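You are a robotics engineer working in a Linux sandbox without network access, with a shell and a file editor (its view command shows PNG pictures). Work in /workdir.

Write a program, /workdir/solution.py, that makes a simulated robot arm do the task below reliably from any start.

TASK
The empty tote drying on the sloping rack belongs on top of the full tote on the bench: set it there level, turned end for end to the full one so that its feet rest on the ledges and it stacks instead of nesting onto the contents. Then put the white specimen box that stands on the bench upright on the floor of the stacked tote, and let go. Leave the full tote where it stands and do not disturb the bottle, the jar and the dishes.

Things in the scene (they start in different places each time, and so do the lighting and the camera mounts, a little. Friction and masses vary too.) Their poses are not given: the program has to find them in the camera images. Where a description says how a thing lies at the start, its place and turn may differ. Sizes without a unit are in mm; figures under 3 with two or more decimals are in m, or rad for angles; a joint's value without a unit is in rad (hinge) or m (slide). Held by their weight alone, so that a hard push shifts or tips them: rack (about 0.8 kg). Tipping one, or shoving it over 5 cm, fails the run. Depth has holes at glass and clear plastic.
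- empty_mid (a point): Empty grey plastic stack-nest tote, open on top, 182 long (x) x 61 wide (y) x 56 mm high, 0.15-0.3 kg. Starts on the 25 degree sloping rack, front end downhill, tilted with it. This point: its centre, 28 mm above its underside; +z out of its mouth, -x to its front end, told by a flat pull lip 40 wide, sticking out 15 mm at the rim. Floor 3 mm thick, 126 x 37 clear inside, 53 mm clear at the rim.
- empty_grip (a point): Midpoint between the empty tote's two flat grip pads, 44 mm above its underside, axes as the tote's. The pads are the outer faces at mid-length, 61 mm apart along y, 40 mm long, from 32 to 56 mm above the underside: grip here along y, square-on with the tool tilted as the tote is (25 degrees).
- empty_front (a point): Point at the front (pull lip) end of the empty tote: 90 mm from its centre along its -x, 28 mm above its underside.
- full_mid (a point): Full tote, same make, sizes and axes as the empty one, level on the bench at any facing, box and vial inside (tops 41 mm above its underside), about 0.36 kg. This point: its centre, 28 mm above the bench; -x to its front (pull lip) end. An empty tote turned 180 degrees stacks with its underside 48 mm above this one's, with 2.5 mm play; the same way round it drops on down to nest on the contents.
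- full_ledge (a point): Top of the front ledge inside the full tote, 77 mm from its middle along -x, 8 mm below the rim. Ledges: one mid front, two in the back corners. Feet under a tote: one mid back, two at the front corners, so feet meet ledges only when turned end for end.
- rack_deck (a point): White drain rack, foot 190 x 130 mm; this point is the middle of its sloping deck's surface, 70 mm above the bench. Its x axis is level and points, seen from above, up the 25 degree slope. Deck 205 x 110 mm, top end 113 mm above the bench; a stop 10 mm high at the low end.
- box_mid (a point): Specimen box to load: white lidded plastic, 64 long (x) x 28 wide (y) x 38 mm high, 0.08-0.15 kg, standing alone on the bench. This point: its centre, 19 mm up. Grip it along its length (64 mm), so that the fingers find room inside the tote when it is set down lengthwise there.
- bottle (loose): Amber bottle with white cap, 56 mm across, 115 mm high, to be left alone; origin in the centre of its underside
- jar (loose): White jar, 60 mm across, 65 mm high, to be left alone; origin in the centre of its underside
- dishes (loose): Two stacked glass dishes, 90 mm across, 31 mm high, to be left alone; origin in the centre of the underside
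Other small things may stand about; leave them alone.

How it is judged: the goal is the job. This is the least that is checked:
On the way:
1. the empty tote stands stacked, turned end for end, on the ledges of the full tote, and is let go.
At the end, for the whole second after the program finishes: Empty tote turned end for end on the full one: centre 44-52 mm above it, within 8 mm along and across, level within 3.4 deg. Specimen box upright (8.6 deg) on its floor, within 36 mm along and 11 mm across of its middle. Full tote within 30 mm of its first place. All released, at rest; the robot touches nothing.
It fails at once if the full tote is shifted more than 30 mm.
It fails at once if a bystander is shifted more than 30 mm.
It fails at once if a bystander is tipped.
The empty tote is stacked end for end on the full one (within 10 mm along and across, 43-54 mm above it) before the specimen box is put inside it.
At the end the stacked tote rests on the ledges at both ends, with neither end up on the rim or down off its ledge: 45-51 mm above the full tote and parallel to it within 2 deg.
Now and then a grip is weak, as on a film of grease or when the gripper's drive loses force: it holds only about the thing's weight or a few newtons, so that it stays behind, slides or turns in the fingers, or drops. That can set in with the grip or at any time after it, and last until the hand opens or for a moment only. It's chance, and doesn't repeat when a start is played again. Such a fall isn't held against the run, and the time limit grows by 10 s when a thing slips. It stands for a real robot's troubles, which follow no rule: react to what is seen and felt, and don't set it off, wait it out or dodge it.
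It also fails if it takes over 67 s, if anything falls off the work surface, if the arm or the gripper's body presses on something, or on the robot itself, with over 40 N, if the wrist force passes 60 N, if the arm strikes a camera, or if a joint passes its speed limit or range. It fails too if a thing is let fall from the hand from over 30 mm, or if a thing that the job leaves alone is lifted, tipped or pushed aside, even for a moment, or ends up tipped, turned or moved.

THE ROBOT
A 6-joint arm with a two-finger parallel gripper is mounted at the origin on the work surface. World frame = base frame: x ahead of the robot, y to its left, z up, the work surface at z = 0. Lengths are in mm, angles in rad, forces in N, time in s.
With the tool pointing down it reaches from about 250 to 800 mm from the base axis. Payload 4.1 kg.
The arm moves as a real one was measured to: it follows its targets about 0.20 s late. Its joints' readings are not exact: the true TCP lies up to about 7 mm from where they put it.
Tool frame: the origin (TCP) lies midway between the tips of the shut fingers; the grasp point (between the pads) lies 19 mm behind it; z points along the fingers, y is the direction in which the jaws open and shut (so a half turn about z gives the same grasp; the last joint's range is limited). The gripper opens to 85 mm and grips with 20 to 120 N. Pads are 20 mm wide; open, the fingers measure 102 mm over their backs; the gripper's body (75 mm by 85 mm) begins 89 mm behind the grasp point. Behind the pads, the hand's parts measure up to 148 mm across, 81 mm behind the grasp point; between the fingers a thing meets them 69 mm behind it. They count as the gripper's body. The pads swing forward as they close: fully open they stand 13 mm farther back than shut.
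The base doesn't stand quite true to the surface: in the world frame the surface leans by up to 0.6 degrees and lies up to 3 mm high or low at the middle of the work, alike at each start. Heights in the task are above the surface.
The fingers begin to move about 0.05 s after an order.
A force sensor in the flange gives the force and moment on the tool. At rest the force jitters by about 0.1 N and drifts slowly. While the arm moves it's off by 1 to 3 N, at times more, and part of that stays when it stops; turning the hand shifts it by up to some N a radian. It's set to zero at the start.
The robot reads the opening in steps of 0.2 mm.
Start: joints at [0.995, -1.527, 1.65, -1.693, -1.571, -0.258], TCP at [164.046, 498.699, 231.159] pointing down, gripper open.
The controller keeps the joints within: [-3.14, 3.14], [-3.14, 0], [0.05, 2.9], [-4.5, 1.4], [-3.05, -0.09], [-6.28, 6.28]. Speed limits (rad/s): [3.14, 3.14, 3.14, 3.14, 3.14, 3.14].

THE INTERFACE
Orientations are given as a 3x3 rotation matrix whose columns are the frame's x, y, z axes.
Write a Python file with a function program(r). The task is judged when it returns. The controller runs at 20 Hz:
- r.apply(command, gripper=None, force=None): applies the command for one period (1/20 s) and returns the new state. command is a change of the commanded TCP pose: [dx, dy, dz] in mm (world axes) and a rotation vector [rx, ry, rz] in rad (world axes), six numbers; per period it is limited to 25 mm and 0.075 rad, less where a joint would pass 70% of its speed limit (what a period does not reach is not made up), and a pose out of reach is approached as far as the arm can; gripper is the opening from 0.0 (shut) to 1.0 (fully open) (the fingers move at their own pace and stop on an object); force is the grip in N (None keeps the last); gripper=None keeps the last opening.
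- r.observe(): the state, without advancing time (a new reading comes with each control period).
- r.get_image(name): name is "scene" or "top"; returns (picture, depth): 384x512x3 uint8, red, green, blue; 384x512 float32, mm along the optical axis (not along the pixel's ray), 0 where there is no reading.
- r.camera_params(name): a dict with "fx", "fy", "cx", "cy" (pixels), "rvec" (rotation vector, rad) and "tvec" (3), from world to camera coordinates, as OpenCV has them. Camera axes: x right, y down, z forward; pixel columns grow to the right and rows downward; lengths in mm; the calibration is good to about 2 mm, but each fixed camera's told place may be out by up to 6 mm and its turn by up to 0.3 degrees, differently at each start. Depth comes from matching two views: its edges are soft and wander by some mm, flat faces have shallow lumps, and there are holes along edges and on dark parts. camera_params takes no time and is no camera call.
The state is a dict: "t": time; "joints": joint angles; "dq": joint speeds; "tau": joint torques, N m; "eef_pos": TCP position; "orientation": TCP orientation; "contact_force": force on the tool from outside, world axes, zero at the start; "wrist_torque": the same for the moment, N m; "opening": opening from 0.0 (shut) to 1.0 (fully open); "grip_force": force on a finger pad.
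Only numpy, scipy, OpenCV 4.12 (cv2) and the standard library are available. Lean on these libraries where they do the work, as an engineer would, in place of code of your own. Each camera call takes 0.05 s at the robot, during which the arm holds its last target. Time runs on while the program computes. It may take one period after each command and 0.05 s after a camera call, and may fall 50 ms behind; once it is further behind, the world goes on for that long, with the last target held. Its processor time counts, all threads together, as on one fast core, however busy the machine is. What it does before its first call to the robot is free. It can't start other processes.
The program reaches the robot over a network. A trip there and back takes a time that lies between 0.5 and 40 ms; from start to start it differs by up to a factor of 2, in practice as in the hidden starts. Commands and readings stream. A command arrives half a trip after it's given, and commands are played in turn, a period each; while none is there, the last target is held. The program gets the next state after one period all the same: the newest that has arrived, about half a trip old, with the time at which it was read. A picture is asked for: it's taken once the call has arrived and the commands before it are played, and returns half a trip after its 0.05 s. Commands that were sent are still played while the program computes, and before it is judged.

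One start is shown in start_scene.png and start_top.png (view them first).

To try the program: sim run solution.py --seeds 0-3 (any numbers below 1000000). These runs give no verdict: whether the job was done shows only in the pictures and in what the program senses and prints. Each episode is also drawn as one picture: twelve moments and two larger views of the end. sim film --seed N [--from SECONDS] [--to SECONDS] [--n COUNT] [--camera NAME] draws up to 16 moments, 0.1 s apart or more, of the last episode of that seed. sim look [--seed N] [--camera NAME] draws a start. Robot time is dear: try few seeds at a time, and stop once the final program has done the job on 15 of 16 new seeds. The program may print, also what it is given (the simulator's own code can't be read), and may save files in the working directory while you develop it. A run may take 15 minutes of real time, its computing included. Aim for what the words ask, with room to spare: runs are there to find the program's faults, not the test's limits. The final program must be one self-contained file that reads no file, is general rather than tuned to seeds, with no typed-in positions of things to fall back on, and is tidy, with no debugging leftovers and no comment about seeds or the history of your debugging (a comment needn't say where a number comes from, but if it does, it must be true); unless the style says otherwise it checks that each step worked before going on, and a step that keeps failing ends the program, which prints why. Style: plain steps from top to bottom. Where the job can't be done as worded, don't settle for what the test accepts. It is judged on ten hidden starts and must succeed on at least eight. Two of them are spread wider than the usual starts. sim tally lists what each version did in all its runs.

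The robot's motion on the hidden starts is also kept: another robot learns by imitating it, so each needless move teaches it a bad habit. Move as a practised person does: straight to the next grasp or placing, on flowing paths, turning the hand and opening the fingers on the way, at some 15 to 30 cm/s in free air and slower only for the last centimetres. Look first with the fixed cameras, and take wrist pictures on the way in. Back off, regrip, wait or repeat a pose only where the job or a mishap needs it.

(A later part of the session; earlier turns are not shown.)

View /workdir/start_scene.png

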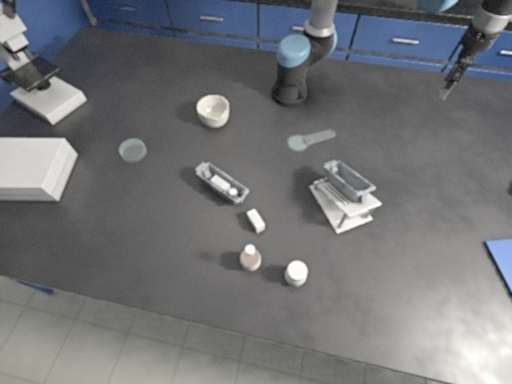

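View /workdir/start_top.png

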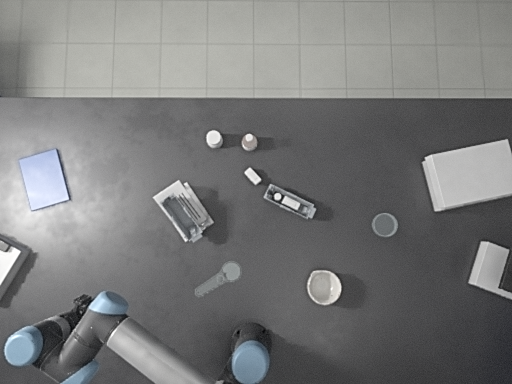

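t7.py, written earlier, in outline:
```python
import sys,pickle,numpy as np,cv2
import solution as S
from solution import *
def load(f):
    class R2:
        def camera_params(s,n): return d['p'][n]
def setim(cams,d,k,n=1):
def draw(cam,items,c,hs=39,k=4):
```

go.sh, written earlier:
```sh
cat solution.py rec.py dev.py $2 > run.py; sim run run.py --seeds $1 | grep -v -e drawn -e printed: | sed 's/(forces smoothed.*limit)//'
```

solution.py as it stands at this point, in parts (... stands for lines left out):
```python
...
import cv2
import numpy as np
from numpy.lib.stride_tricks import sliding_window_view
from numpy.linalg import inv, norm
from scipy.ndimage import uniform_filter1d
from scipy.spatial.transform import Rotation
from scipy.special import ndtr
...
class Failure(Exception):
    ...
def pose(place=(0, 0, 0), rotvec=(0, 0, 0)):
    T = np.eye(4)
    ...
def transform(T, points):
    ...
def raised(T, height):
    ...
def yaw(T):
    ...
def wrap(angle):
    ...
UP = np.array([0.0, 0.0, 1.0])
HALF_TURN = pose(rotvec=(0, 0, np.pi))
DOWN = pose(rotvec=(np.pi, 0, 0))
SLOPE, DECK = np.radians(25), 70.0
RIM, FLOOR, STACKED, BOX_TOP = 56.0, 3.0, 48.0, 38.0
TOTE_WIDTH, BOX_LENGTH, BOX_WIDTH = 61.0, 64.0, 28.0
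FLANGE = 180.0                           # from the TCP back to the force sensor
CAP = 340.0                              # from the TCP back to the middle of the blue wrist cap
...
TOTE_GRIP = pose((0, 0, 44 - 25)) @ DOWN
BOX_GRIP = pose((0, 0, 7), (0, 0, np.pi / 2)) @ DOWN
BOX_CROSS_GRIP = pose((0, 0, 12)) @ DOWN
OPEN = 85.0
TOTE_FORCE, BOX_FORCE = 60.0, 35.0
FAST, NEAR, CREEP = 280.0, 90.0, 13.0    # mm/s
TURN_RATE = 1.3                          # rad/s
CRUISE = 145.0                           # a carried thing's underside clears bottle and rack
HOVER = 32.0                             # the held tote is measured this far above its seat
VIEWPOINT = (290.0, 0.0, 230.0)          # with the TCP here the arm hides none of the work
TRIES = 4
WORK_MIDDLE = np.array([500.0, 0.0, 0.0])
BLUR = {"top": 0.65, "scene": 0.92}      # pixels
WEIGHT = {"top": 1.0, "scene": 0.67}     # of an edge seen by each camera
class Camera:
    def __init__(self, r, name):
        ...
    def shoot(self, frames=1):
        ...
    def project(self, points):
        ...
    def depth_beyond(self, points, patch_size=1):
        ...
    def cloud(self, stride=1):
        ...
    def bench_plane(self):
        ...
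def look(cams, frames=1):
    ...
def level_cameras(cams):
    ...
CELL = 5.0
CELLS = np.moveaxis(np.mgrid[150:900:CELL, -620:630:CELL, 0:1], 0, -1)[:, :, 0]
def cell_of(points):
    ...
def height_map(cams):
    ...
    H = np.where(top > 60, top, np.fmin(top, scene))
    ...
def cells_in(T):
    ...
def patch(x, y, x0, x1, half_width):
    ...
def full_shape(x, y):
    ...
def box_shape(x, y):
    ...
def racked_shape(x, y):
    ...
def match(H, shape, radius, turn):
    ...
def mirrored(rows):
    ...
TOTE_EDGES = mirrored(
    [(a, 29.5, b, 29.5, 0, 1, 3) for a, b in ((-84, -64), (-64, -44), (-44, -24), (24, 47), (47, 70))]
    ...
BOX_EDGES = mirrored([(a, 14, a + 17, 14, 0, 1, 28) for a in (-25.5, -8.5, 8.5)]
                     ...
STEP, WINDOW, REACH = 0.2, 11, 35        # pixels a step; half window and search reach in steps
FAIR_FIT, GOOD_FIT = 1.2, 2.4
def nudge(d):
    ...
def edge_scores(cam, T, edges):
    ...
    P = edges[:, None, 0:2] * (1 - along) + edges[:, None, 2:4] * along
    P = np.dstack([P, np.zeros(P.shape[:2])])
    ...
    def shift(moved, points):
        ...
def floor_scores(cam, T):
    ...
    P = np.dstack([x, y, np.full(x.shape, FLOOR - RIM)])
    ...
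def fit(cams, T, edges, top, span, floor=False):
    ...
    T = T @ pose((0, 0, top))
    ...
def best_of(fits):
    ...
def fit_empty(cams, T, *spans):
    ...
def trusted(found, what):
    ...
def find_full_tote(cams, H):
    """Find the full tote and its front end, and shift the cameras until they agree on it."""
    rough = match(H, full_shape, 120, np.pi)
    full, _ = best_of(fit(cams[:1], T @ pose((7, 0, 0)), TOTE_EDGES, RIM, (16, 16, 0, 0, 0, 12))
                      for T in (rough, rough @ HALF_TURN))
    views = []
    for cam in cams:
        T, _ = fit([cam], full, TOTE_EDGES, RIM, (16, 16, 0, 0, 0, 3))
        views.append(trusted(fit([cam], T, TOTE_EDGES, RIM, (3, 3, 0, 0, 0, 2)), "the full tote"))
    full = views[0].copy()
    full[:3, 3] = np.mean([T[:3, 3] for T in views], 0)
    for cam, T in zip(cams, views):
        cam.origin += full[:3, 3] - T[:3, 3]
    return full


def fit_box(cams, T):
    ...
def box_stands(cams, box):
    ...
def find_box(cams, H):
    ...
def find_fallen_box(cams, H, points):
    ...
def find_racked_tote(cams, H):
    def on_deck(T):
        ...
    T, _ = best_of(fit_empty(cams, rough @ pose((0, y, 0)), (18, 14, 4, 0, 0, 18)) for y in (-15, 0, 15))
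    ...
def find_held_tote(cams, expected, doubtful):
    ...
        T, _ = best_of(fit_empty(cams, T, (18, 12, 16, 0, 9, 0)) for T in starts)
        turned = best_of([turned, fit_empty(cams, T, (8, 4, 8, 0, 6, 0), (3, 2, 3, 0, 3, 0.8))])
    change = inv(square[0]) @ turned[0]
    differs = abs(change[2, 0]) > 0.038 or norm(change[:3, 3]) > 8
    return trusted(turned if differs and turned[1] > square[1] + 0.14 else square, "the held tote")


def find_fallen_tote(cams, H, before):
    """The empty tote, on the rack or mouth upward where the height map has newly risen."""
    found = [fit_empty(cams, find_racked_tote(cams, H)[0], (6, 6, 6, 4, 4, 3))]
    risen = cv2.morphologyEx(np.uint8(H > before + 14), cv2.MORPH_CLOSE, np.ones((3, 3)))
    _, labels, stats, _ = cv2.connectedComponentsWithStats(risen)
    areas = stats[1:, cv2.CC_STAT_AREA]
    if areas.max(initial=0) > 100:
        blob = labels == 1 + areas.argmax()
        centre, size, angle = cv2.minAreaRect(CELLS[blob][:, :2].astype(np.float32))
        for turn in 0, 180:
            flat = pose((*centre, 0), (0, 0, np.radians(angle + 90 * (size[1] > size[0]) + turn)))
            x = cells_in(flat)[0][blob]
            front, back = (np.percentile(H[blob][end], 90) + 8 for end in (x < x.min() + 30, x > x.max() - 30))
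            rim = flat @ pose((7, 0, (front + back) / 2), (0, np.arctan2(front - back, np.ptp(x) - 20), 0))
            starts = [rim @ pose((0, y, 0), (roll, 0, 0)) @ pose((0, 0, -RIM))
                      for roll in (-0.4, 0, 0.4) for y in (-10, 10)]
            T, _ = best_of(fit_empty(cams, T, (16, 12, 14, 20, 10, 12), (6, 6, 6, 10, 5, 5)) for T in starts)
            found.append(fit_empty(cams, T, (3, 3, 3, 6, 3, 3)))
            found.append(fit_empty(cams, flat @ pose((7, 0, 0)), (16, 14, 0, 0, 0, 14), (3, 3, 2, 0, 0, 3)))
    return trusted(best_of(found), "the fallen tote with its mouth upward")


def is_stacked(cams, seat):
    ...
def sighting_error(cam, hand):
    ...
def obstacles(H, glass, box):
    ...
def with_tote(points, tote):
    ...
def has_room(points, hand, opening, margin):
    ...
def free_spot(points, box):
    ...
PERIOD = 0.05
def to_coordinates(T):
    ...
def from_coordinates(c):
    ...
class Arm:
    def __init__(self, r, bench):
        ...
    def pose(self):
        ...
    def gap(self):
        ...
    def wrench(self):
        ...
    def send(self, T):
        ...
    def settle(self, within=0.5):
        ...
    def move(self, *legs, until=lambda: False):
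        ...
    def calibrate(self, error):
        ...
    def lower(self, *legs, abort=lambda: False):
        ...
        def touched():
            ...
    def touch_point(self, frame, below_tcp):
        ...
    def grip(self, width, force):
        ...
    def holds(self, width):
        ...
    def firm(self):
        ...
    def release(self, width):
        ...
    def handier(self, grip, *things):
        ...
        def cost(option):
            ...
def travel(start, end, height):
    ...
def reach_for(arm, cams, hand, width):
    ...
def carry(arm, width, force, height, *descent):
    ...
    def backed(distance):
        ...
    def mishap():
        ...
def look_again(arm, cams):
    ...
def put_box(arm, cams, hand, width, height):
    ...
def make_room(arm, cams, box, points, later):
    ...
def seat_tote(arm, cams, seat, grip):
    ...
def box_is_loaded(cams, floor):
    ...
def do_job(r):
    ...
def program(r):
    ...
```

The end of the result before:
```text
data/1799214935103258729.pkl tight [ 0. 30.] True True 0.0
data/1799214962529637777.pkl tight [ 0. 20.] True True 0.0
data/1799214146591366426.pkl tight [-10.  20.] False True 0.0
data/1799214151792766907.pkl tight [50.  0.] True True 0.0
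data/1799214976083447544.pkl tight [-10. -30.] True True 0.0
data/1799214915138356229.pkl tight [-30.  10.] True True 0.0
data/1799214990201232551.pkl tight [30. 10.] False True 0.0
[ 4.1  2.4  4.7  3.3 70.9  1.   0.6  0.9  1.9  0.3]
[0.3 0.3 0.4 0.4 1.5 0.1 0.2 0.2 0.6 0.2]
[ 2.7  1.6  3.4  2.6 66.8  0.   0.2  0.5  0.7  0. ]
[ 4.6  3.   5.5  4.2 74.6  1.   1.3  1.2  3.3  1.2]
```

```bash
cd /workdir; python3 - <<'E'
s=open('solution.py').read()
a='''    full, _ = best_of(fit(cams[:1], T @ pose((7, 0, 0)), TOTE_EDGES, RIM, (16, 16, 0, 0, 0, 12))
                      for T in (rough, rough @ HALF_TURN))
'''
b='''    full = trusted(best_of(fit(cams[:1], T @ pose((7, 0, 0)), TOTE_EDGES, RIM, (16, 16, 0, 0, 0, 12))
                           for T in (rough, rough @ HALF_TURN)), "the full tote")
'''
assert a in s;s=s.replace(a,b)
a='views.append(trusted(fit([cam], T, TOTE_EDGES, RIM, (3, 3, 0, 0, 0, 2)), "the full tote"))'
assert a in s;s=s.replace(a,'views.append(fit([cam], T, TOTE_EDGES, RIM, (3, 3, 0, 0, 0, 2))[0])')
open('solution.py','w').write(s)
E
for m in 60 35; do cat > inj$m.py <<E

_ap=Rec.apply
def apply(s,c,g=None,f=None):
    if not hasattr(s,'n'): s.n=0;s.K=14+int(abs(s.r.camera_params('top')['tvec'][0])*1000)%50
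    if (g==0 and f==$m) or s.n>=s.K: s.n+=1
    if s.n==s.K: print('INJECT',s.K,s.r.observe()['eef_pos'])
    if s.K<=s.n<s.K+5: g=.82
    return _ap(s,c,g,f)
Rec.apply=apply
E
done; sh go.sh 200-205 inj60.py
```

```text
seed 200: ran (22.47 s, 0.97 s of it while the program computed)
  peaks : {'wrist_N': 49.16, 'joint_speed': 0.54}
    INJECT 56 [ 518.3 -154.5  162.7]
    the tote is not stacked: looking for it
    fallen [514.4 -54.7  21.6  -8.6 -47.6 161.3]
    lower t11.7 [-0.6 -3.   4.8] [-3.   0.9 26.1] 84.9 11
    lower t14.4 [-1.3 -4.7  7.3] [-1.4  1.8 27. ] 84.9 12
    lower t17.1 [-0.9 -3.8  6. ] [-2.1  1.8 29.8] 84.9 13
    lower t19.7 [-1.  -3.8  5.9] [-3.   1.4 27.3] 84.9 12
    Stopped: the fingers keep meeting something on the way down
    scores [3.7, 3.0, 5.1, 2.1]
    LOG /workdir/log/37042.pkl
seed 201: stopped at 31.15 s: the arm or the gripper's body pressed on something with over 40 N (gripper body on empty_c0) (31.15 s, 1.82 s of it while the program computed)
  peaks : {'wrist_N': 22.14, 'joint_speed': 0.49}
    INJECT 50 [ 504.8 -100.2  163.5]
    the tote is not stacked: looking for it
    fallen [551.  -45.   13.3  32.1   0.6  17.8]
    held t14.8 [-3.7  4.  -4.8] [ 0.   4.3 -0.2]
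    lower t15.6 [ 0.1  0.1 19.7] [ 3.4 -1.5  3.2] 58.5 60
    a foot caught on the rim: moving away from it
    held t16.6 [0.1 0.8 0.8] [-0.   0.   0.5]
    lower t17.3 [ 0.2  0.1 20.2] [ 3.4 -2.1  4.3] 58.5 60
    a foot caught on the rim: moving away from it
    held t18.3 [ 0.3 -2.4 -4. ] [-0.   0.  -0.5]
    lower t19.3 [ 0.4 -0.1 15. ] [ 4.2 -1.9  6.3] 58.5 60
    a foot caught on the rim: moving away from it
    held t20.3 [-8.3  0.2 -9.9] [ 0.  -0.  -0.5]
    lower t22.2 [ 0.2 -0.1  4.5] [ 2.6 -1.9  7.1] 58.5 60
    stacked False [ 1.2 -2.7  6.8] -3.3 1.4
    the tote is not stacked: looking for it
    fallen [ 516.2 -195.8   -1.7    0.     0.   153.7]
    scores [4.0, 3.3, 4.6, 1.9, 1.7, 1.5, 1.5, 1.4, 2.4]
seed 202: ran (28.59 s, 1.21 s of it while the program computed)
  peaks : {'wrist_N': 22.78, 'joint_speed': 0.57}
    INJECT 47 [494.8  -1.9 163.8]
    the tote is not stacked: looking for it
    fallen [ 489.7  -69.3   46.9    5.2    4.3 -100.7]
    held t13.1 [ 0.1 -0.5 -3.6] [ 0.  -0.  -0.2]
    lower t14.2 [-0.  -0.  15.8] [-0.7 -5.   4.7] 58.0 72
    a foot caught on the rim: moving away from it
    held t15.2 [ 0.3  0.  -0.3] [-0.  -0.  -0.3]
    lower t16.2 [-0.1  0.  15.8] [-0.1 -3.9  3. ] 58.0 72
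    a foot caught on the rim: moving away from it
    held t17.2 [-0.1 -0.1 -0.5] [0.  0.  0.1]
    lower t18.9 [ 0.1 -0.1  6.7] [-0.5 -4.5  5.4] 58.0 72
    stacked True [ 3.1 -1.5 -0.1] 0.7 3.4
    lower t25.9 [ 0.2 -0.1  8.9] [ 2.6 -0.2  8.1] 62.1 39
    Done: the tote is stacked and the box stands in it.
    scores [4.1, 2.9, 4.1, 3.2, 2.9, 2.9, 3.0]
    LOG /workdir/log/52433.pkl
    GRIP FELL at [4.3] 37.302662059664726
seed 203: ran (45.51 s, 2.48 s of it while the program computed)
  peaks : {'wrist_N': 27.08, 'joint_speed': 0.53}
    INJECT 39 [490.1  81.5 164.2]
    the tote is not stacked: looking for it
    fallen [421.6  35.7   7.9  23.7  29.3  99.8]
    held t13.6 [  3.4  -0.5 -11.6] [-0.   0.   0.5]
    lower t15.4 [ 0.2 -0.1  5.8] [ 1.8 -1.6  3.9] 59.7 59
    stacked False [-4.4  1.5 -0.1] -4.2 2.0
    the tote is not stacked: looking for it
    fallen [ 577.2 -240.    53.4   -1.7   -5.6  -48.2]
    held t29.8 [18.2  0.8 -7.9] [0.  0.  0.4]
    lower t31.3 [ 0.1  0.  10.8] [ 1.2 -0.9  3.7] 55.6 62
    stacked False [-1.5  3.  -2.5] -2.1 1.6
    the tote is not stacked: looking for it
    fallen [479.4 370.9  82.4   6.6 -22.1  21.8]
    the tote is not stacked: looking for it
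    fallen [ 563.2 -197.3   54.   -22.3  -28.8  126.2]
    Stopped: the tote does not stay stacked
    scores [4.1, 3.5, 4.7, 2.2, 1.3, 2.2, 1.5, 2.0, 1.9]
    LOG /workdir/log/16775.pkl
    GRIP FELL at [41.1, 41.1] 0.0
seed 204: ran (26.77 s, 0.94 s of it while the program computed)
  peaks : {'wrist_N': 19.67, 'joint_speed': 0.6}
    INJECT 22 [498.1 371.8 160.4]
    the tote is not stacked: looking for it
    fallen [495.6 294.4   2.3  -2.    0.3   8.9]
    held t14.8 [-1.1  0.  -3.7] [ 0.   0.  -0.5]
    lower t16.5 [-0.  -0.   7.9] [-0.5  0.5  3.6] 58.4 65
    stacked True [0.7 1.9 1. ] -0.0 3.6
    lower t24.1 [ 0.  -0.1  8.6] [ 0.9 -1.6  7.2] 62.1 39
    Done: the tote is stacked and the box stands in it.
    scores [4.0, 3.6, 4.8, 3.4, 2.9]
    LOG /workdir/log/49258.pkl
seed 205: stopped at 18.85 s: the force at the wrist passed 60 N (18.85 s, 1.37 s of it while the program computed)
  peaks : {'wrist_N': 63.01, 'joint_speed': 0.66}
    INJECT 58 [ 591.1 -321.1  154.7]
    the tote is not stacked: looking for it
    fallen [595.1 204.1  77.7   1.2 -23.3  11.4]
    the tote is not stacked: looking for it
    fallen [ 690.5 -359.9   -8.1   29.8   27.3   90.8]
    scores [3.1, 3.4, 4.4, 2.0, 2.2]
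6 run
```

```bash
cd /workdir; cat > t19.py <<'E'
from t7 import *
rows=[]
for f in sys.argv[1:]:
    d,cams=load(f);setim(cams,d,d['notes']['again'][0],2)
    rows.append(np.hstack([cv2.resize(c.raw[0][110:290,120:390,::-1],None,fx=2.5,fy=2.5,interpolation=cv2.INTER_CUBIC) for c in cams]))
cv2.imwrite('pics/z.png',np.vstack(rows))
E
python3 t19.py 37042 52433 16775 49258; sim film --seed 201 --from 5.5 --to 9.5 --n 8;  sim film --seed 205 --from 6 --to 18 --n 12
```

View /workdir/pics/z.png

```text
picture: /workdir/pics/part_1_201.png
picture: /workdir/pics/part_2_205.png
```

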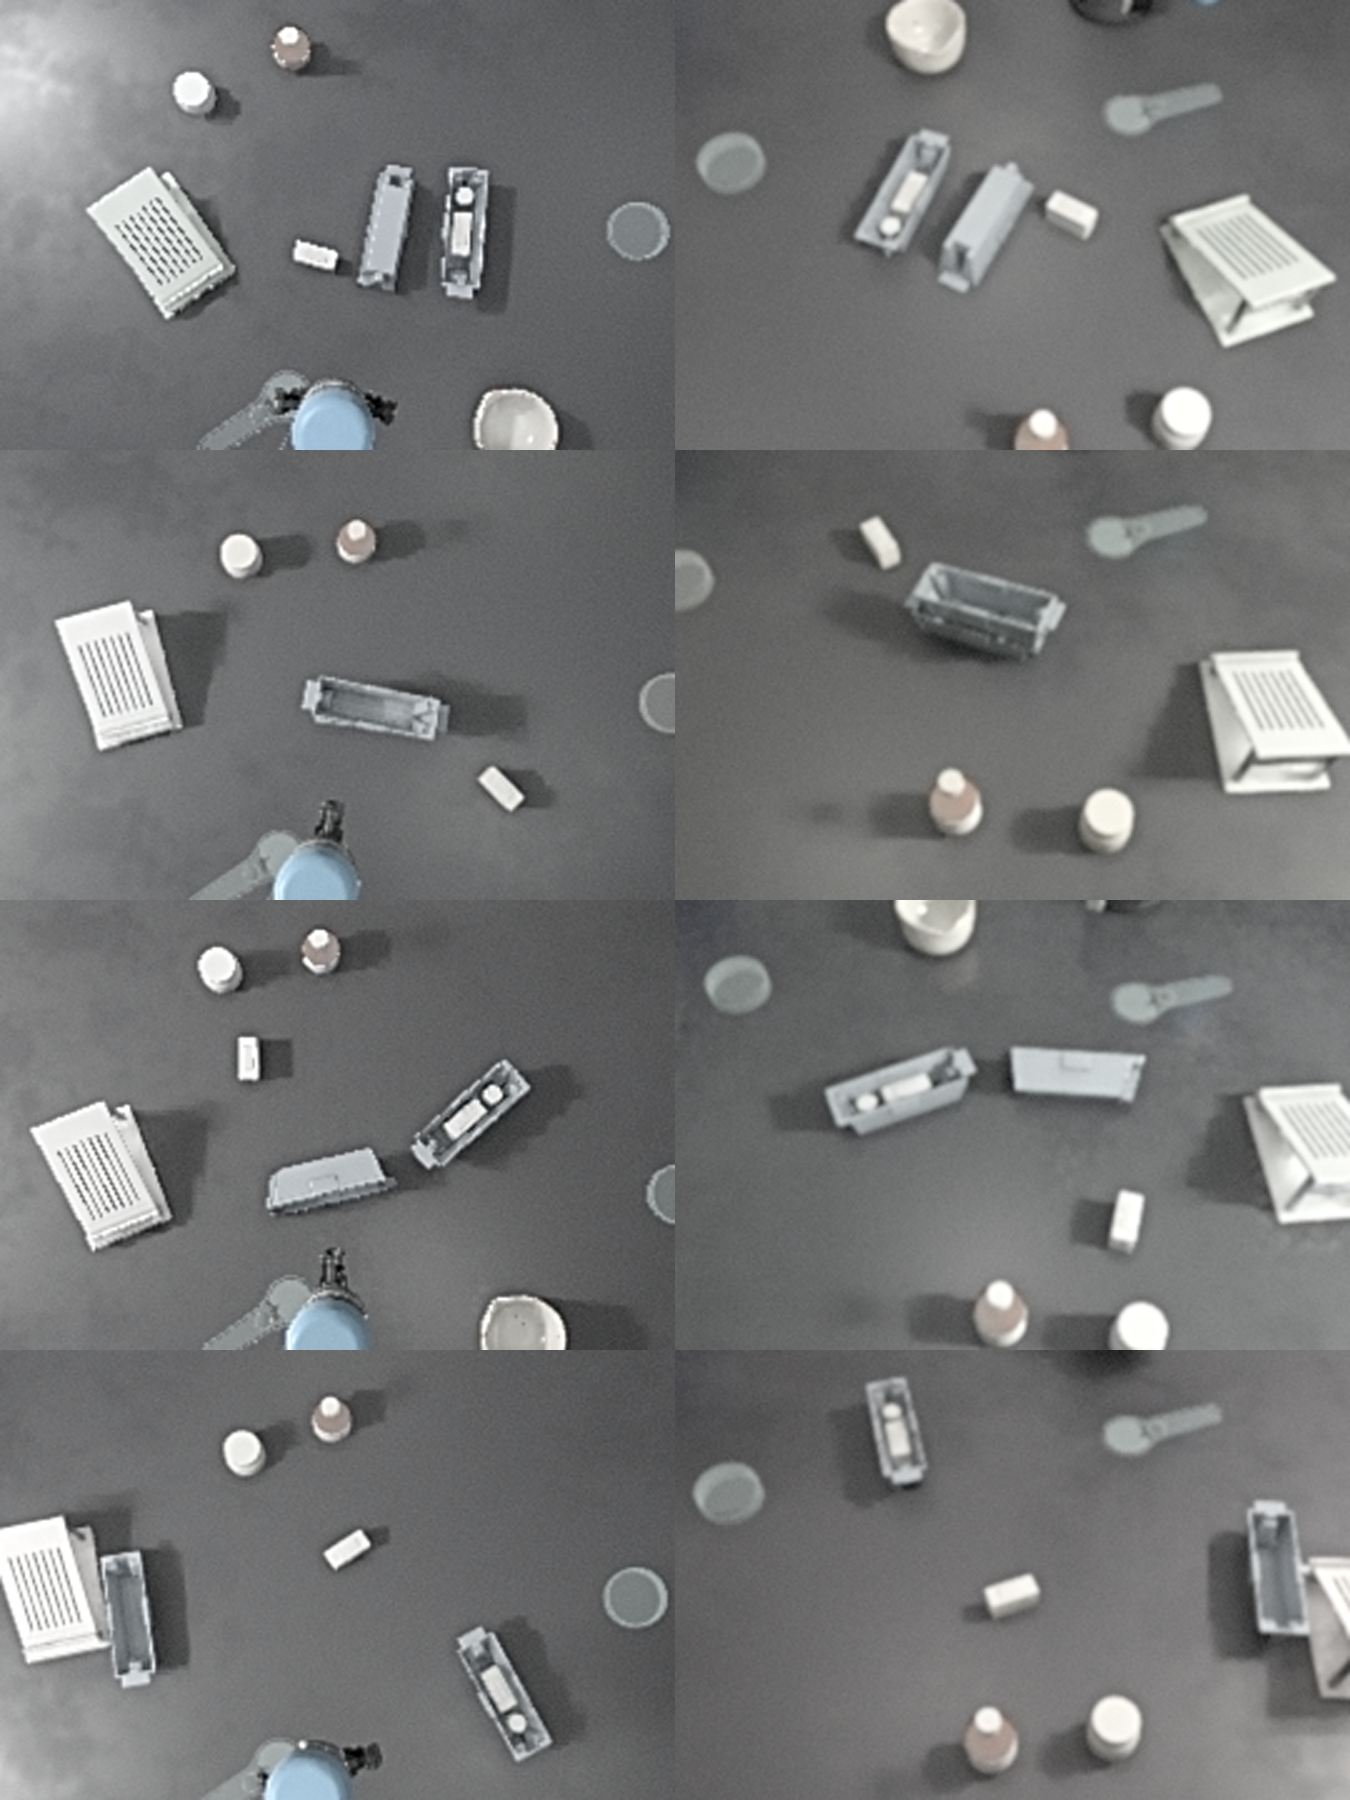

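```bash
cd /workdir; cat > t20.py <<'E'
from t7 import *
import glob
S.trusted=lambda x,w:x
for f in '37042 52433 16775 49258'.split():
  d,cams=load(f);setim(cams,d,0,2);H=height_map(cams)[0]
  for k in d['notes']['again']:
    for j,c in enumerate(cams): c.r.get_image=lambda n,x=d['ims'][k+2*j][2]:x;c.shoot()
    T,s=find_fallen_tote(cams,height_map(cams)[0],H);print(f,six(T),round(s,1),round(fit_empty(cams[:1],T,(2,2,3,0,0,1))[1],1))
o=[]
for f in glob.glob('log/*.pkl'):
    try:d,cams=load(f[4:-4])
    except Exception: continue
    setim(cams,d,0,2);H=height_map(cams)[0];T,s=find_fallen_tote(cams,H,H);o.append([s,fit_empty(cams[:1],T,(2,2,3,0,0,1))[1]])
print(np.sort(o,0)[:6].T)
E
OPENBLAS_NUM_THREADS=1 python3 t20.py
```

```text
37042 [515.7 -54.5  20.5 -10.4 -48.8 160.8] 2.1 2.8
52433 [ 489.2  -68.9   46.8    5.     5.  -100.5] 3.2 4.2
16775 [421.7  36.2   7.8  24.   28.8 100.2] 2.3 3.3
16775 [ 552.9 -212.5   48.7   -9.5    2.   131.7] 2.3 2.9
16775 [479.8 369.8  84.5   6.6 -22.2  21.5] 1.9 3.6
16775 [479.7 369.8  83.5   6.  -22.1  21.8] 1.9 3.8
49258 [495.7 296.7   1.2   0.    0.    8.8] 3.4 4.3
[[1.9 2.  2.1 2.2 2.4 2.4]
 [2.6 2.9 3.  3.1 3.2 3.2]]
```

```bash
cd /workdir; python3 - <<'E'
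s=open('solution.py').read()
a='''    return trusted(best_of(found), "the fallen tote with its mouth upward")
'''
b='''    found = [(T, score) for T, score in found if depth_agrees(cams[0], T)]
    if not found:
        raise Failure("the empty tote is not seen with its mouth upward, and cannot be righted")
    return trusted(best_of(found), "the fallen tote")
'''
assert a in s;s=s.replace(a,b)
a='def find_fallen_tote('
b='''def depth_agrees(cam, tote):
    """Does the camera see the tote's floor, lip and back wall at about their depths?"""
    u, v = np.mgrid[-1:1:7j, -1:1:5j]
    parts = [(40 * u, 7 * v, FLOOR, 9), (-93 + 6 * u, 12 * v, RIM, 14), (85 + 3 * u, 20 * v, RIM - 12, 20)]
    return all(abs(np.median(cam.depth_beyond(transform(tote, np.dstack([x, y, np.full(x.shape, z)]))))) < within
               for x, y, z, within in parts)


'''+a
s=s.replace(a,b)
open('solution.py','w').write(s)
E
cat > t20.py <<'E'
from t7 import *
import glob
def dv(cam,tote):
    u, v = np.mgrid[-1:1:7j, -1:1:5j]
    parts = [(40 * u, 7 * v, FLOOR, 9), (-93 + 6 * u, 12 * v, RIM, 14), (85 + 3 * u, 20 * v, RIM - 12, 20)]
    return np.array([np.median(cam.depth_beyond(transform(tote, np.dstack([x, y, np.full(x.shape, z)])))) for x,y,z,w in parts])
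for f in '37042 52433 16775 49258'.split():
  d,cams=load(f);setim(cams,d,0,2);H=height_map(cams)[0]
  for k in d['notes']['again']:
    for j,c in enumerate(cams): c.r.get_image=lambda n,x=d['ims'][k+2*j][2]:x;c.shoot()
    try: T=find_fallen_tote(cams,height_map(cams)[0],H);print(f,six(T),dv(cams[0],T))
    except Failure as e: print(f,e)
o=[]
for f in glob.glob('log/*.pkl'):
    try:d,cams=load(f[4:-4])
    except Exception: continue
    setim(cams,d,0,2);H=height_map(cams)[0];T,s=find_racked_tote(cams,H);T2=fit_empty(cams,T,(6,6,6,4,4,3))[0];o.append([*dv(cams[0],T),*dv(cams[0],T2)])
print(np.sort(o,0)[[0,1,2,15,-3,-2,-1]].T)
E
OPENBLAS_NUM_THREADS=1 python3 t20.py
```

```text
37042 the empty tote is not seen with its mouth upward, and cannot be righted
52433 [ 489.2  -68.9   46.8    5.     5.  -100.5] [ 0.3  5.1 -1.6]
16775 the empty tote is not seen with its mouth upward, and cannot be righted
16775 the empty tote is not seen with its mouth upward, and cannot be righted
16775 the empty tote is not seen with its mouth upward, and cannot be righted
16775 the empty tote is not seen with its mouth upward, and cannot be righted
49258 [495.7 296.7   1.2   0.    0.    8.8] [-0.6 13.9  2.3]
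[[-0.7 -0.6 -0.5  0.5  2.3  2.3  4.8]
 [-2.2 -0.6  0.1  5.1 12.5 13.1 15.8]
 [ 0.5  0.7  1.6 10.4 21.4 22.  25.4]
 [-5.6 -5.5 -4.4 -0.4  6.   6.   6. ]
 [-1.5 -0.2  0.9  6.8 12.4 13.4 13.6]
 [-3.   1.4  1.9  7.9 22.9 24.  34.4]]
```

```bash
cd /workdir; sed -i 's/FLOOR, 9), (-93 + 6 \* u, 12 \* v, RIM, 14), (85 + 3 \* u, 20 \* v, RIM - 12, 20)/FLOOR, 9), (-93 + 6 * u, 12 * v, RIM - 6, 15), (85 + 3 * u, 20 * v, RIM - 22, 22)/' solution.py; OPENBLAS_NUM_THREADS=1 python3 t20.py | head -7
cat > injl.py <<'E'

_ap=Rec.apply
def apply(s,c,g=None,f=None):
    if not hasattr(s,'n'): s.n={60:0,35:0};s.K=6+int(abs(s.r.camera_params('top')['tvec'][0])*1000)%7
    if (g==0) or s.n[f]>=s.K: s.n[f]+=1
    if s.n[f]==s.K: print('INJECT',s.K,s.r.observe()['eef_pos'])
    if s.K<=s.n[f]<s.K+9 and g==0: g=.78 if f==60 else .82
    return _ap(s,c,g,f)
Rec.apply=apply
_firm=Arm.firm
Arm.firm=lambda s:_firm(s) or min(s.r.n[s.grip_force]-s.r.K,99) in range(0,25)
_holds=Arm.holds
Arm.holds=lambda s,w:_holds(s,w) or min(s.r.n[s.grip_force]-s.r.K,99) in range(0,11)
E
cat > injp.py <<'E'

_reach=reach_for
def reach_for(arm,cams,hand,width):
    if width==TOTE_WIDTH and not hasattr(arm,'done'):
        arm.done=1;a=[-.3,.2,-.12,.35][int(abs(arm.r.camera_params('top')['tvec'][0])*1000)%4];print('PITCH',a)
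        hand=hand@pose((0,0,-30),(0,a,0))@pose((0,0,25))
    _reach(arm,cams,hand,width);arm.slipped=True
E
sh go.sh 210-213 injl.py; sh go.sh 214-217 injp.py; sh go.sh 218-221 inj35.py
```

```text
37042 the empty tote is not seen with its mouth upward, and cannot be righted
52433 [ 489.2  -68.9   46.8    5.     5.  -100.5] [ 0.3  5.1 -1.6]
16775 the empty tote is not seen with its mouth upward, and cannot be righted
16775 the empty tote is not seen with its mouth upward, and cannot be righted
16775 the empty tote is not seen with its mouth upward, and cannot be righted
16775 the empty tote is not seen with its mouth upward, and cannot be righted
49258 [495.7 296.7   1.2   0.    0.    8.8] [-0.6 13.9  2.3]
seed 210: ran (39.36 s, 1.08 s of it while the program computed)
  peaks : {'wrist_N': 24.17, 'joint_speed': 0.36}
    INJECT 12 [ 525.7 -325.5   18.4]
    fallen box [ 526.1 -317.2    0.     0.     0.    59.1]
    lower t15.2 [-0.   0.   8.3] [ 0.7 -0.5  3.1] 26.4 36
    INJECT 12 [564.3 220.1  97.2]
    the tote is not stacked: looking for it
    fallen [423.7  85.8   1.5   1.9   2.1  46. ]
    held t28.0 [ 1.5  1.5 -0.5] [-0.   0.  -0.3]
    lower t29.5 [ 0.   0.  10.5] [-1.4 -1.1  4.9] 58.5 65
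    stacked True [-0.7 -0.4  1.4] -1.1 3.5
    lower t36.6 [ 0.3 -0.1  8. ] [-1.3 -3.   9.8] 62.1 40
    Done: the tote is stacked and the box stands in it.
    scores [3.8, 3.6, 4.2, 3.8, 3.6, 3.4]
    LOG /workdir/log/42076.pkl
    GRIP FELL at [6.9, 6.9, 20.3, 20.4] 0.0
seed 211: ran (42.03 s, 1.65 s of it while the program computed)
  peaks : {'wrist_N': 25.72, 'joint_speed': 0.52}
    INJECT 9 [471.8 314.5  90.7]
    the tote is not stacked: looking for it
    fallen [475.3 322.7  67.8  10.6 -22.6  58.1]
    held t13.9 [11.4  0.9  5.2] [-0.  -2.7 -0.5]
    lower t14.8 [ 0.7 -0.5 22.6] [-1.4 -1.8  8.5] 58.5 66
    a foot caught on the rim: moving away from it
    held t15.8 [0.2 1.4 2.9] [0.  0.  0.2]
    lower t16.4 [ 0.2 -0.2 25.5] [-0.8 -2.3  8.3] 58.5 66
    a foot caught on the rim: moving away from it
    held t17.2 [ 0.2 -0.3 -0.4] [-0.  -0.  -0.1]
    lower t17.8 [-0.2 -0.9 25. ] [-1.8 -2.   8.7] 58.5 66
    a foot caught on the rim: moving away from it
    held t18.6 [ 0.2 -1.2 -0.9] [0.  0.  0.4]
    lower t19.2 [-0.3 -0.8 23.4] [-2.6 -1.4 12.3] 58.5 66
    a foot caught on the rim: moving away from it
    held t20.1 [-1.8 -6.  -6.6] [-0.   0.   0.2]
    lower t21.2 [ 0.1 -0.1 13.6] [-1.2 -1.9  5.3] 58.5 65
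    a foot caught on the rim: moving away from it
    held t22.3 [-0.1  0.3 -0.4] [0. 0. 0.]
    lower t23.5 [-0.   0.  13.1] [-2.  -1.7  3.2] 58.5 65
    a foot caught on the rim: moving away from it
    held t24.6 [-1.7  0.4 -2. ] [-0.   2.4 -0.1]
    lower t26.2 [ 0.  -0.   7.2] [-1.6 -1.3  5.4] 58.5 65
    stacked True [ 0.7 -0.3 -1.3] 0.6 3.5
    INJECT 9 [441.3 106.5   8.9]
    the box is not seen in its place: looking for it
    fallen box [435.8 101.1   0.    0.    0.  144.3]
    lower t39.3 [ 0.  -0.   9.1] [-2.4  0.4  5. ] 62.1 39
    Done: the tote is stacked and the box stands in it.
    scores [4.3, 2.9, 4.9, 2.5, 2.8, 2.5, 2.4, 2.7, 2.7, 2.5, 2.7, 5.3]
    LOG /workdir/log/48618.pkl
    GRIP FELL at [4.7, 4.7, 30.6, 30.7] 0.0
seed 212: ran (52.52 s, 1.61 s of it while the program computed)
  peaks : {'wrist_N': 24.22, 'joint_speed': 0.47}
    INJECT 6 [ 554.2 -203.9    6.6]
    lower t6.4 [ 0.8  7.2 29.3] [-2.8 -1.8  7.4] 61.1 39
    INJECT 6 [474.7 247.6  91.2]
    the tote is not stacked: looking for it
    fallen [480.5 253.9  71.4   9.2 -23.5  45. ]
    held t19.1 [ 4.5 -0.2 -3.6] [-0.  -2.9 -0.4]
    lower t20.6 [ 0.   0.  10.4] [-4.7 -1.4  4. ] 58.4 65
    stacked False [-3.5  0.1  6.1] -3.4 3.4
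    the tote is not stacked: looking for it
    fallen [489.6 -93.6  53.3   3.2   3.4  -0.1]
    held t30.6 [ 4.4  0.2 -2.6] [-0.  -3.2 -0.4]
    lower t32.1 [ 0.   0.1 10.6] [-4.2  0.7  5.9] 58.5 65
    stacked False [-3.7 -2.1  5.8] -3.5 3.4
    the tote is not stacked: looking for it
    fallen [490.5 -98.3  53.6   0.3   3.6   0.6]
    held t42.1 [1.5 0.4 0.1] [-0.   0.  -0.5]
    lower t43.6 [ 0.1 -0.   9.9] [-4.5 -0.3  4.3] 58.4 65
    stacked True [-2.1 -0.7  1.2] -0.8 3.2
    lower t49.9 [-0.1  0.  14.7] [-0.3 -0.4  4.2] 61.5 48
    Done: the tote is stacked and the box stands in it.
    scores [3.9, 3.6, 4.8, 2.8, 3.1, 3.4, 3.3, 3.6, 3.0]
    LOG /workdir/log/13860.pkl
    GRIP FELL at [6.2, 6.2, 11.1, 11.2, 48.6, 48.6] 0.0
seed 213: ran (28.71 s, 0.8 s of it while the program computed)
  peaks : {'wrist_N': 28.79, 'joint_speed': 0.49}
    INJECT 8 [553.2 390.2  88.4]
    the tote is not stacked: looking for it
    fallen [558.4 397.5  64.1   5.6 -22.9  17.1]
    weak grip: gripping again
    held t16.2 [ 4.3 -4.5  1.4] [ 0.  -0.  -0.5]
    lower t18.0 [-0.1  0.1  7.6] [ 7.6 -0.3  3.4] 58.7 65
    stacked True [ 0.1 -0.1 -1.3] -0.1 3.0
    INJECT 8 [ 539.5 -137.     6.6]
    weak grip: gripping again
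    lower t25.9 [ 0.2 -0.1  8.2] [ 5.1 -4.4 11.6] 62.1 40
    Done: the tote is stacked and the box stands in it.
    scores [4.0, 3.1, 4.5, 2.4, 2.7]
    LOG /workdir/log/63639.pkl
    GRIP FELL at [4.8, 4.8, 11.1, 11.1, 11.2, 21.2, 21.2, 21.3] 0.0
4 run
seed 214: ran (38.47 s, 0.95 s of it while the program computed)
  peaks : {'wrist_N': 22.59, 'joint_speed': 0.62}
    lower t7.2 [ 0.2 -0.2  8.6] [ 1.4 -2.8  6.5] 62.1 39
    PITCH 0.35
    weak grip: gripping again
    held t15.6 [  8.8  -1.2 -24. ] [ 0.   0.  -0.5]
    lower t17.1 [ 0.2  0.  10.1] [4.3 4.9 3.3] 57.9 65
    stacked False [-15.5  -0.1   1.2] -4.6 3.1
    the tote is not stacked: looking for it
    fallen [463.1 -94.3  49.5  -2.4   7.7  25.8]
    held t27.6 [ 0.  -1.1  0. ] [-0.  -0.  -0.2]
    lower t29.2 [ 0.1 -0.   9.8] [3.2 5.3 5.5] 58.4 66
    stacked True [0.  0.  2.1] 0.0 3.4
    lower t35.8 [ 0.  -0.1  8.6] [ 1.4 -4.7  5.1] 62.1 39
    Done: the tote is stacked and the box stands in it.
    scores [4.0, 3.3, 4.7, 2.4, 3.7, 3.2]
    LOG /workdir/log/29035.pkl
    GRIP FELL at [11.4, 11.4, 11.5] 13.61437663435936
seed 215: ran (20.96 s, 0.72 s of it while the program computed)
  peaks : {'wrist_N': 14.67, 'joint_speed': 0.58}
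    PITCH 0.35
    held t8.0 [-15.5  -2.  -11.2] [-0.1 21.2 -0.5]
    held t9.3 [-0.9 -1.8  7.5] [ 0.  -2.6  0.4]
    lower t11.0 [ 0.1 -0.   7.5] [-3.5 -4.   6.9] 58.2 65
    stacked True [ 0.6 -0.4  0.3] 0.5 3.3
    lower t18.2 [-0.1  0.1  9.7] [ 0.  -0.   1.7] 62.1 39
    Done: the tote is stacked and the box stands in it.
    scores [3.7, 2.9, 5.5, 2.5, 3.1]
    LOG /workdir/log/49071.pkl
seed 216: ran (19.23 s, 0.62 s of it while the program computed)
  peaks : {'wrist_N': 20.46, 'joint_speed': 0.57}
    PITCH -0.12
    held t6.7 [ 6.1  1.9 -7.5] [-0.  -6.8 -0.4]
    held t7.8 [-0.2  1.  -1.6] [-0.  0.  0.]
    lower t9.4 [ 0.1 -0.1  6.5] [-0.1  1.4  7. ] 58.0 65
    stacked True [ 0.1 -0.3 -0.2] -0.7 3.4
    lower t16.5 [-0.1 -0.   8.3] [1.7 5.2 6.1] 62.1 39
    Done: the tote is stacked and the box stands in it.
    scores [4.2, 3.7, 4.3, 2.4, 2.4]
    LOG /workdir/log/29506.pkl
seed 217: ran (23.99 s, 1.38 s of it while the program computed)
  peaks : {'wrist_N': 10.74, 'joint_speed': 0.28}
    PITCH -0.3
    held t7.5 [ 7.4  6.3 -4.6] [  0.1 -16.6  -0.5]
    held t8.7 [2.7 1.1 0.6] [ 0.  -0.  -0.3]
    lower t9.7 [ 0.  -0.  14.8] [ 1.6  0.9 -1.8] 58.2 65
    a foot caught on the rim: moving away from it
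    held t10.8 [-0.  -0.2  0.6] [-0.  0.  0.]
    lower t11.7 [-0.1  0.  16.1] [1.  3.1 3.2] 58.2 65
    a foot caught on the rim: moving away from it
    held t12.7 [-0.2 -0.2 -1.2] [ 0.   0.  -0.2]
    lower t13.8 [-0.   0.  13.7] [0.5 2.2 4.7] 58.2 65
    a foot caught on the rim: moving away from it
    held t14.9 [0.1 0.3 0.5] [0.  0.  0.3]
    lower t16.0 [ 0.1 -0.  14.1] [-1.6  1.8  7.5] 58.2 66
    a foot caught on the rim: moving away from it
    held t17.0 [ 0.1 -0.2  0.7] [-0.   0.  -0.1]
    lower t18.0 [-0.   0.  15.5] [0.5 2.  3.2] 58.2 65
    a foot caught on the rim: moving away from it
    held t19.0 [-0.1  0.7 -0.2] [ 0.  -0.   0.2]
    lower t20.1 [ 0.1 -0.  14.6] [-0.8  1.9  6.4] 58.2 66
    a foot caught on the rim: moving away from it
    held t21.1 [0.1 0.2 0. ] [-0.  -0.   0.2]
    lower t22.2 [ 0.1  0.1 14.6] [-0.   3.2  6.5] 58.2 66
    a foot caught on the rim: moving away from it
    Stopped: the tote will not go down onto the ledges
    scores [4.0, 3.1, 4.6, 2.5, 3.8, 3.6, 3.6, 3.7, 3.8, 3.8, 3.7]
    LOG /workdir/log/19016.pkl
4 run
seed 218: ran (18.57 s, 0.55 s of it while the program computed)
  peaks : {'wrist_N': 11.83, 'joint_speed': 0.36}
    held t7.8 [ 6.  -3.7 -2.7] [ 0.   0.  -0.4]
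    lower t9.5 [0.  0.  7.8] [ 2.3 -6.   5.1] 58.4 65
    stacked True [ 0.9 -0.6  0. ] 0.5 3.4
    INJECT 47 [485.2  65.4 144. ]
    the box is not seen in its place: looking for it
    Done: the tote is stacked and the box stands in it.
    scores [4.2, 3.3, 4.5, 2.4]
    LOG /workdir/log/44233.pkl
seed 219: ran (18.6 s, 0.6 s of it while the program computed)
  peaks : {'wrist_N': 9.84, 'joint_speed': 0.55}
    held t7.2 [ 9.   5.6 -7.5] [0. 0. 0.]
    lower t8.9 [0.1 0.  6.3] [-0.6 -0.7  5.4] 58.2 65
    stacked True [ 0.3  0.6 -0.3] 0.2 3.2
    weak grip: gripping again
    INJECT 46 [ 523.9 -180.6  150.6]
    the box is not seen in its place: looking for it
    Stopped: the specimen box has toppled, and the cameras cannot tell its lid from its base
    scores [4.1, 3.4, 4.1, 2.4, 4.2]
    LOG /workdir/log/9082.pkl
    GRIP FELL at [12.3, 12.4] 8.277606843039393
seed 220: ran (22.82 s, 0.64 s of it while the program computed)
  peaks : {'wrist_N': 8.05, 'joint_speed': 0.44}
    held t8.2 [ 1.  -0.1 -1.7] [ 0.  -0.  -0.3]
    lower t9.5 [ 0.2 -0.  12.2] [3.5 3.6 6. ] 58.5 65
    a foot caught on the rim: moving away from it
    held t10.6 [0.4 0.1 1.1] [ 0.  -0.   0.2]
    lower t12.1 [0.  0.  9.4] [4.  4.2 2.5] 58.5 65
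    stacked True [ 2.1  0.1 -0.5] 1.9 3.5
    INJECT 62 [661.   45.   96.6]
    the box is not seen in its place: looking for it
    Done: the tote is stacked and the box stands in it.
    scores [3.9, 3.3, 4.1, 3.3, 3.4]
    LOG /workdir/log/10098.pkl
seed 221: ran (33.44 s, 1.07 s of it while the program computed)
  peaks : {'wrist_N': 18.74, 'joint_speed': 0.62}
    lower t5.5 [-4.6 -1.8 10.6] [-5.5 -0.   6.8] 57.9 74
    weak grip: gripping again
    the tote is not stacked: looking for it
    fallen [273.3 284.4   2.3  -0.7   0.3  17.6]
    held t16.6 [ 7.5  3.5 -2.9] [-0.  -4.  -0.5]
    lower t18.1 [ 0.1 -0.  10.3] [4.  3.3 5.9] 58.4 66
    stacked True [ 0.   0.8 -0.1] 1.3 3.5
    INJECT 18 [517.9  56.1  61.2]
    the box is not seen in its place: looking for it
    fallen box [530.5  46.7   0.    0.    0.    3.9]
    lower t30.7 [-0.1  0.   8.8] [ 1.  -0.3  5.4] 62.1 39
    Done: the tote is stacked and the box stands in it.
    scores [3.9, 2.8, 5.4, 3.5, 3.3, 4.7]
    LOG /workdir/log/48204.pkl
    GRIP FELL at [4.3, 6.5, 6.6] 0.0
4 run
```

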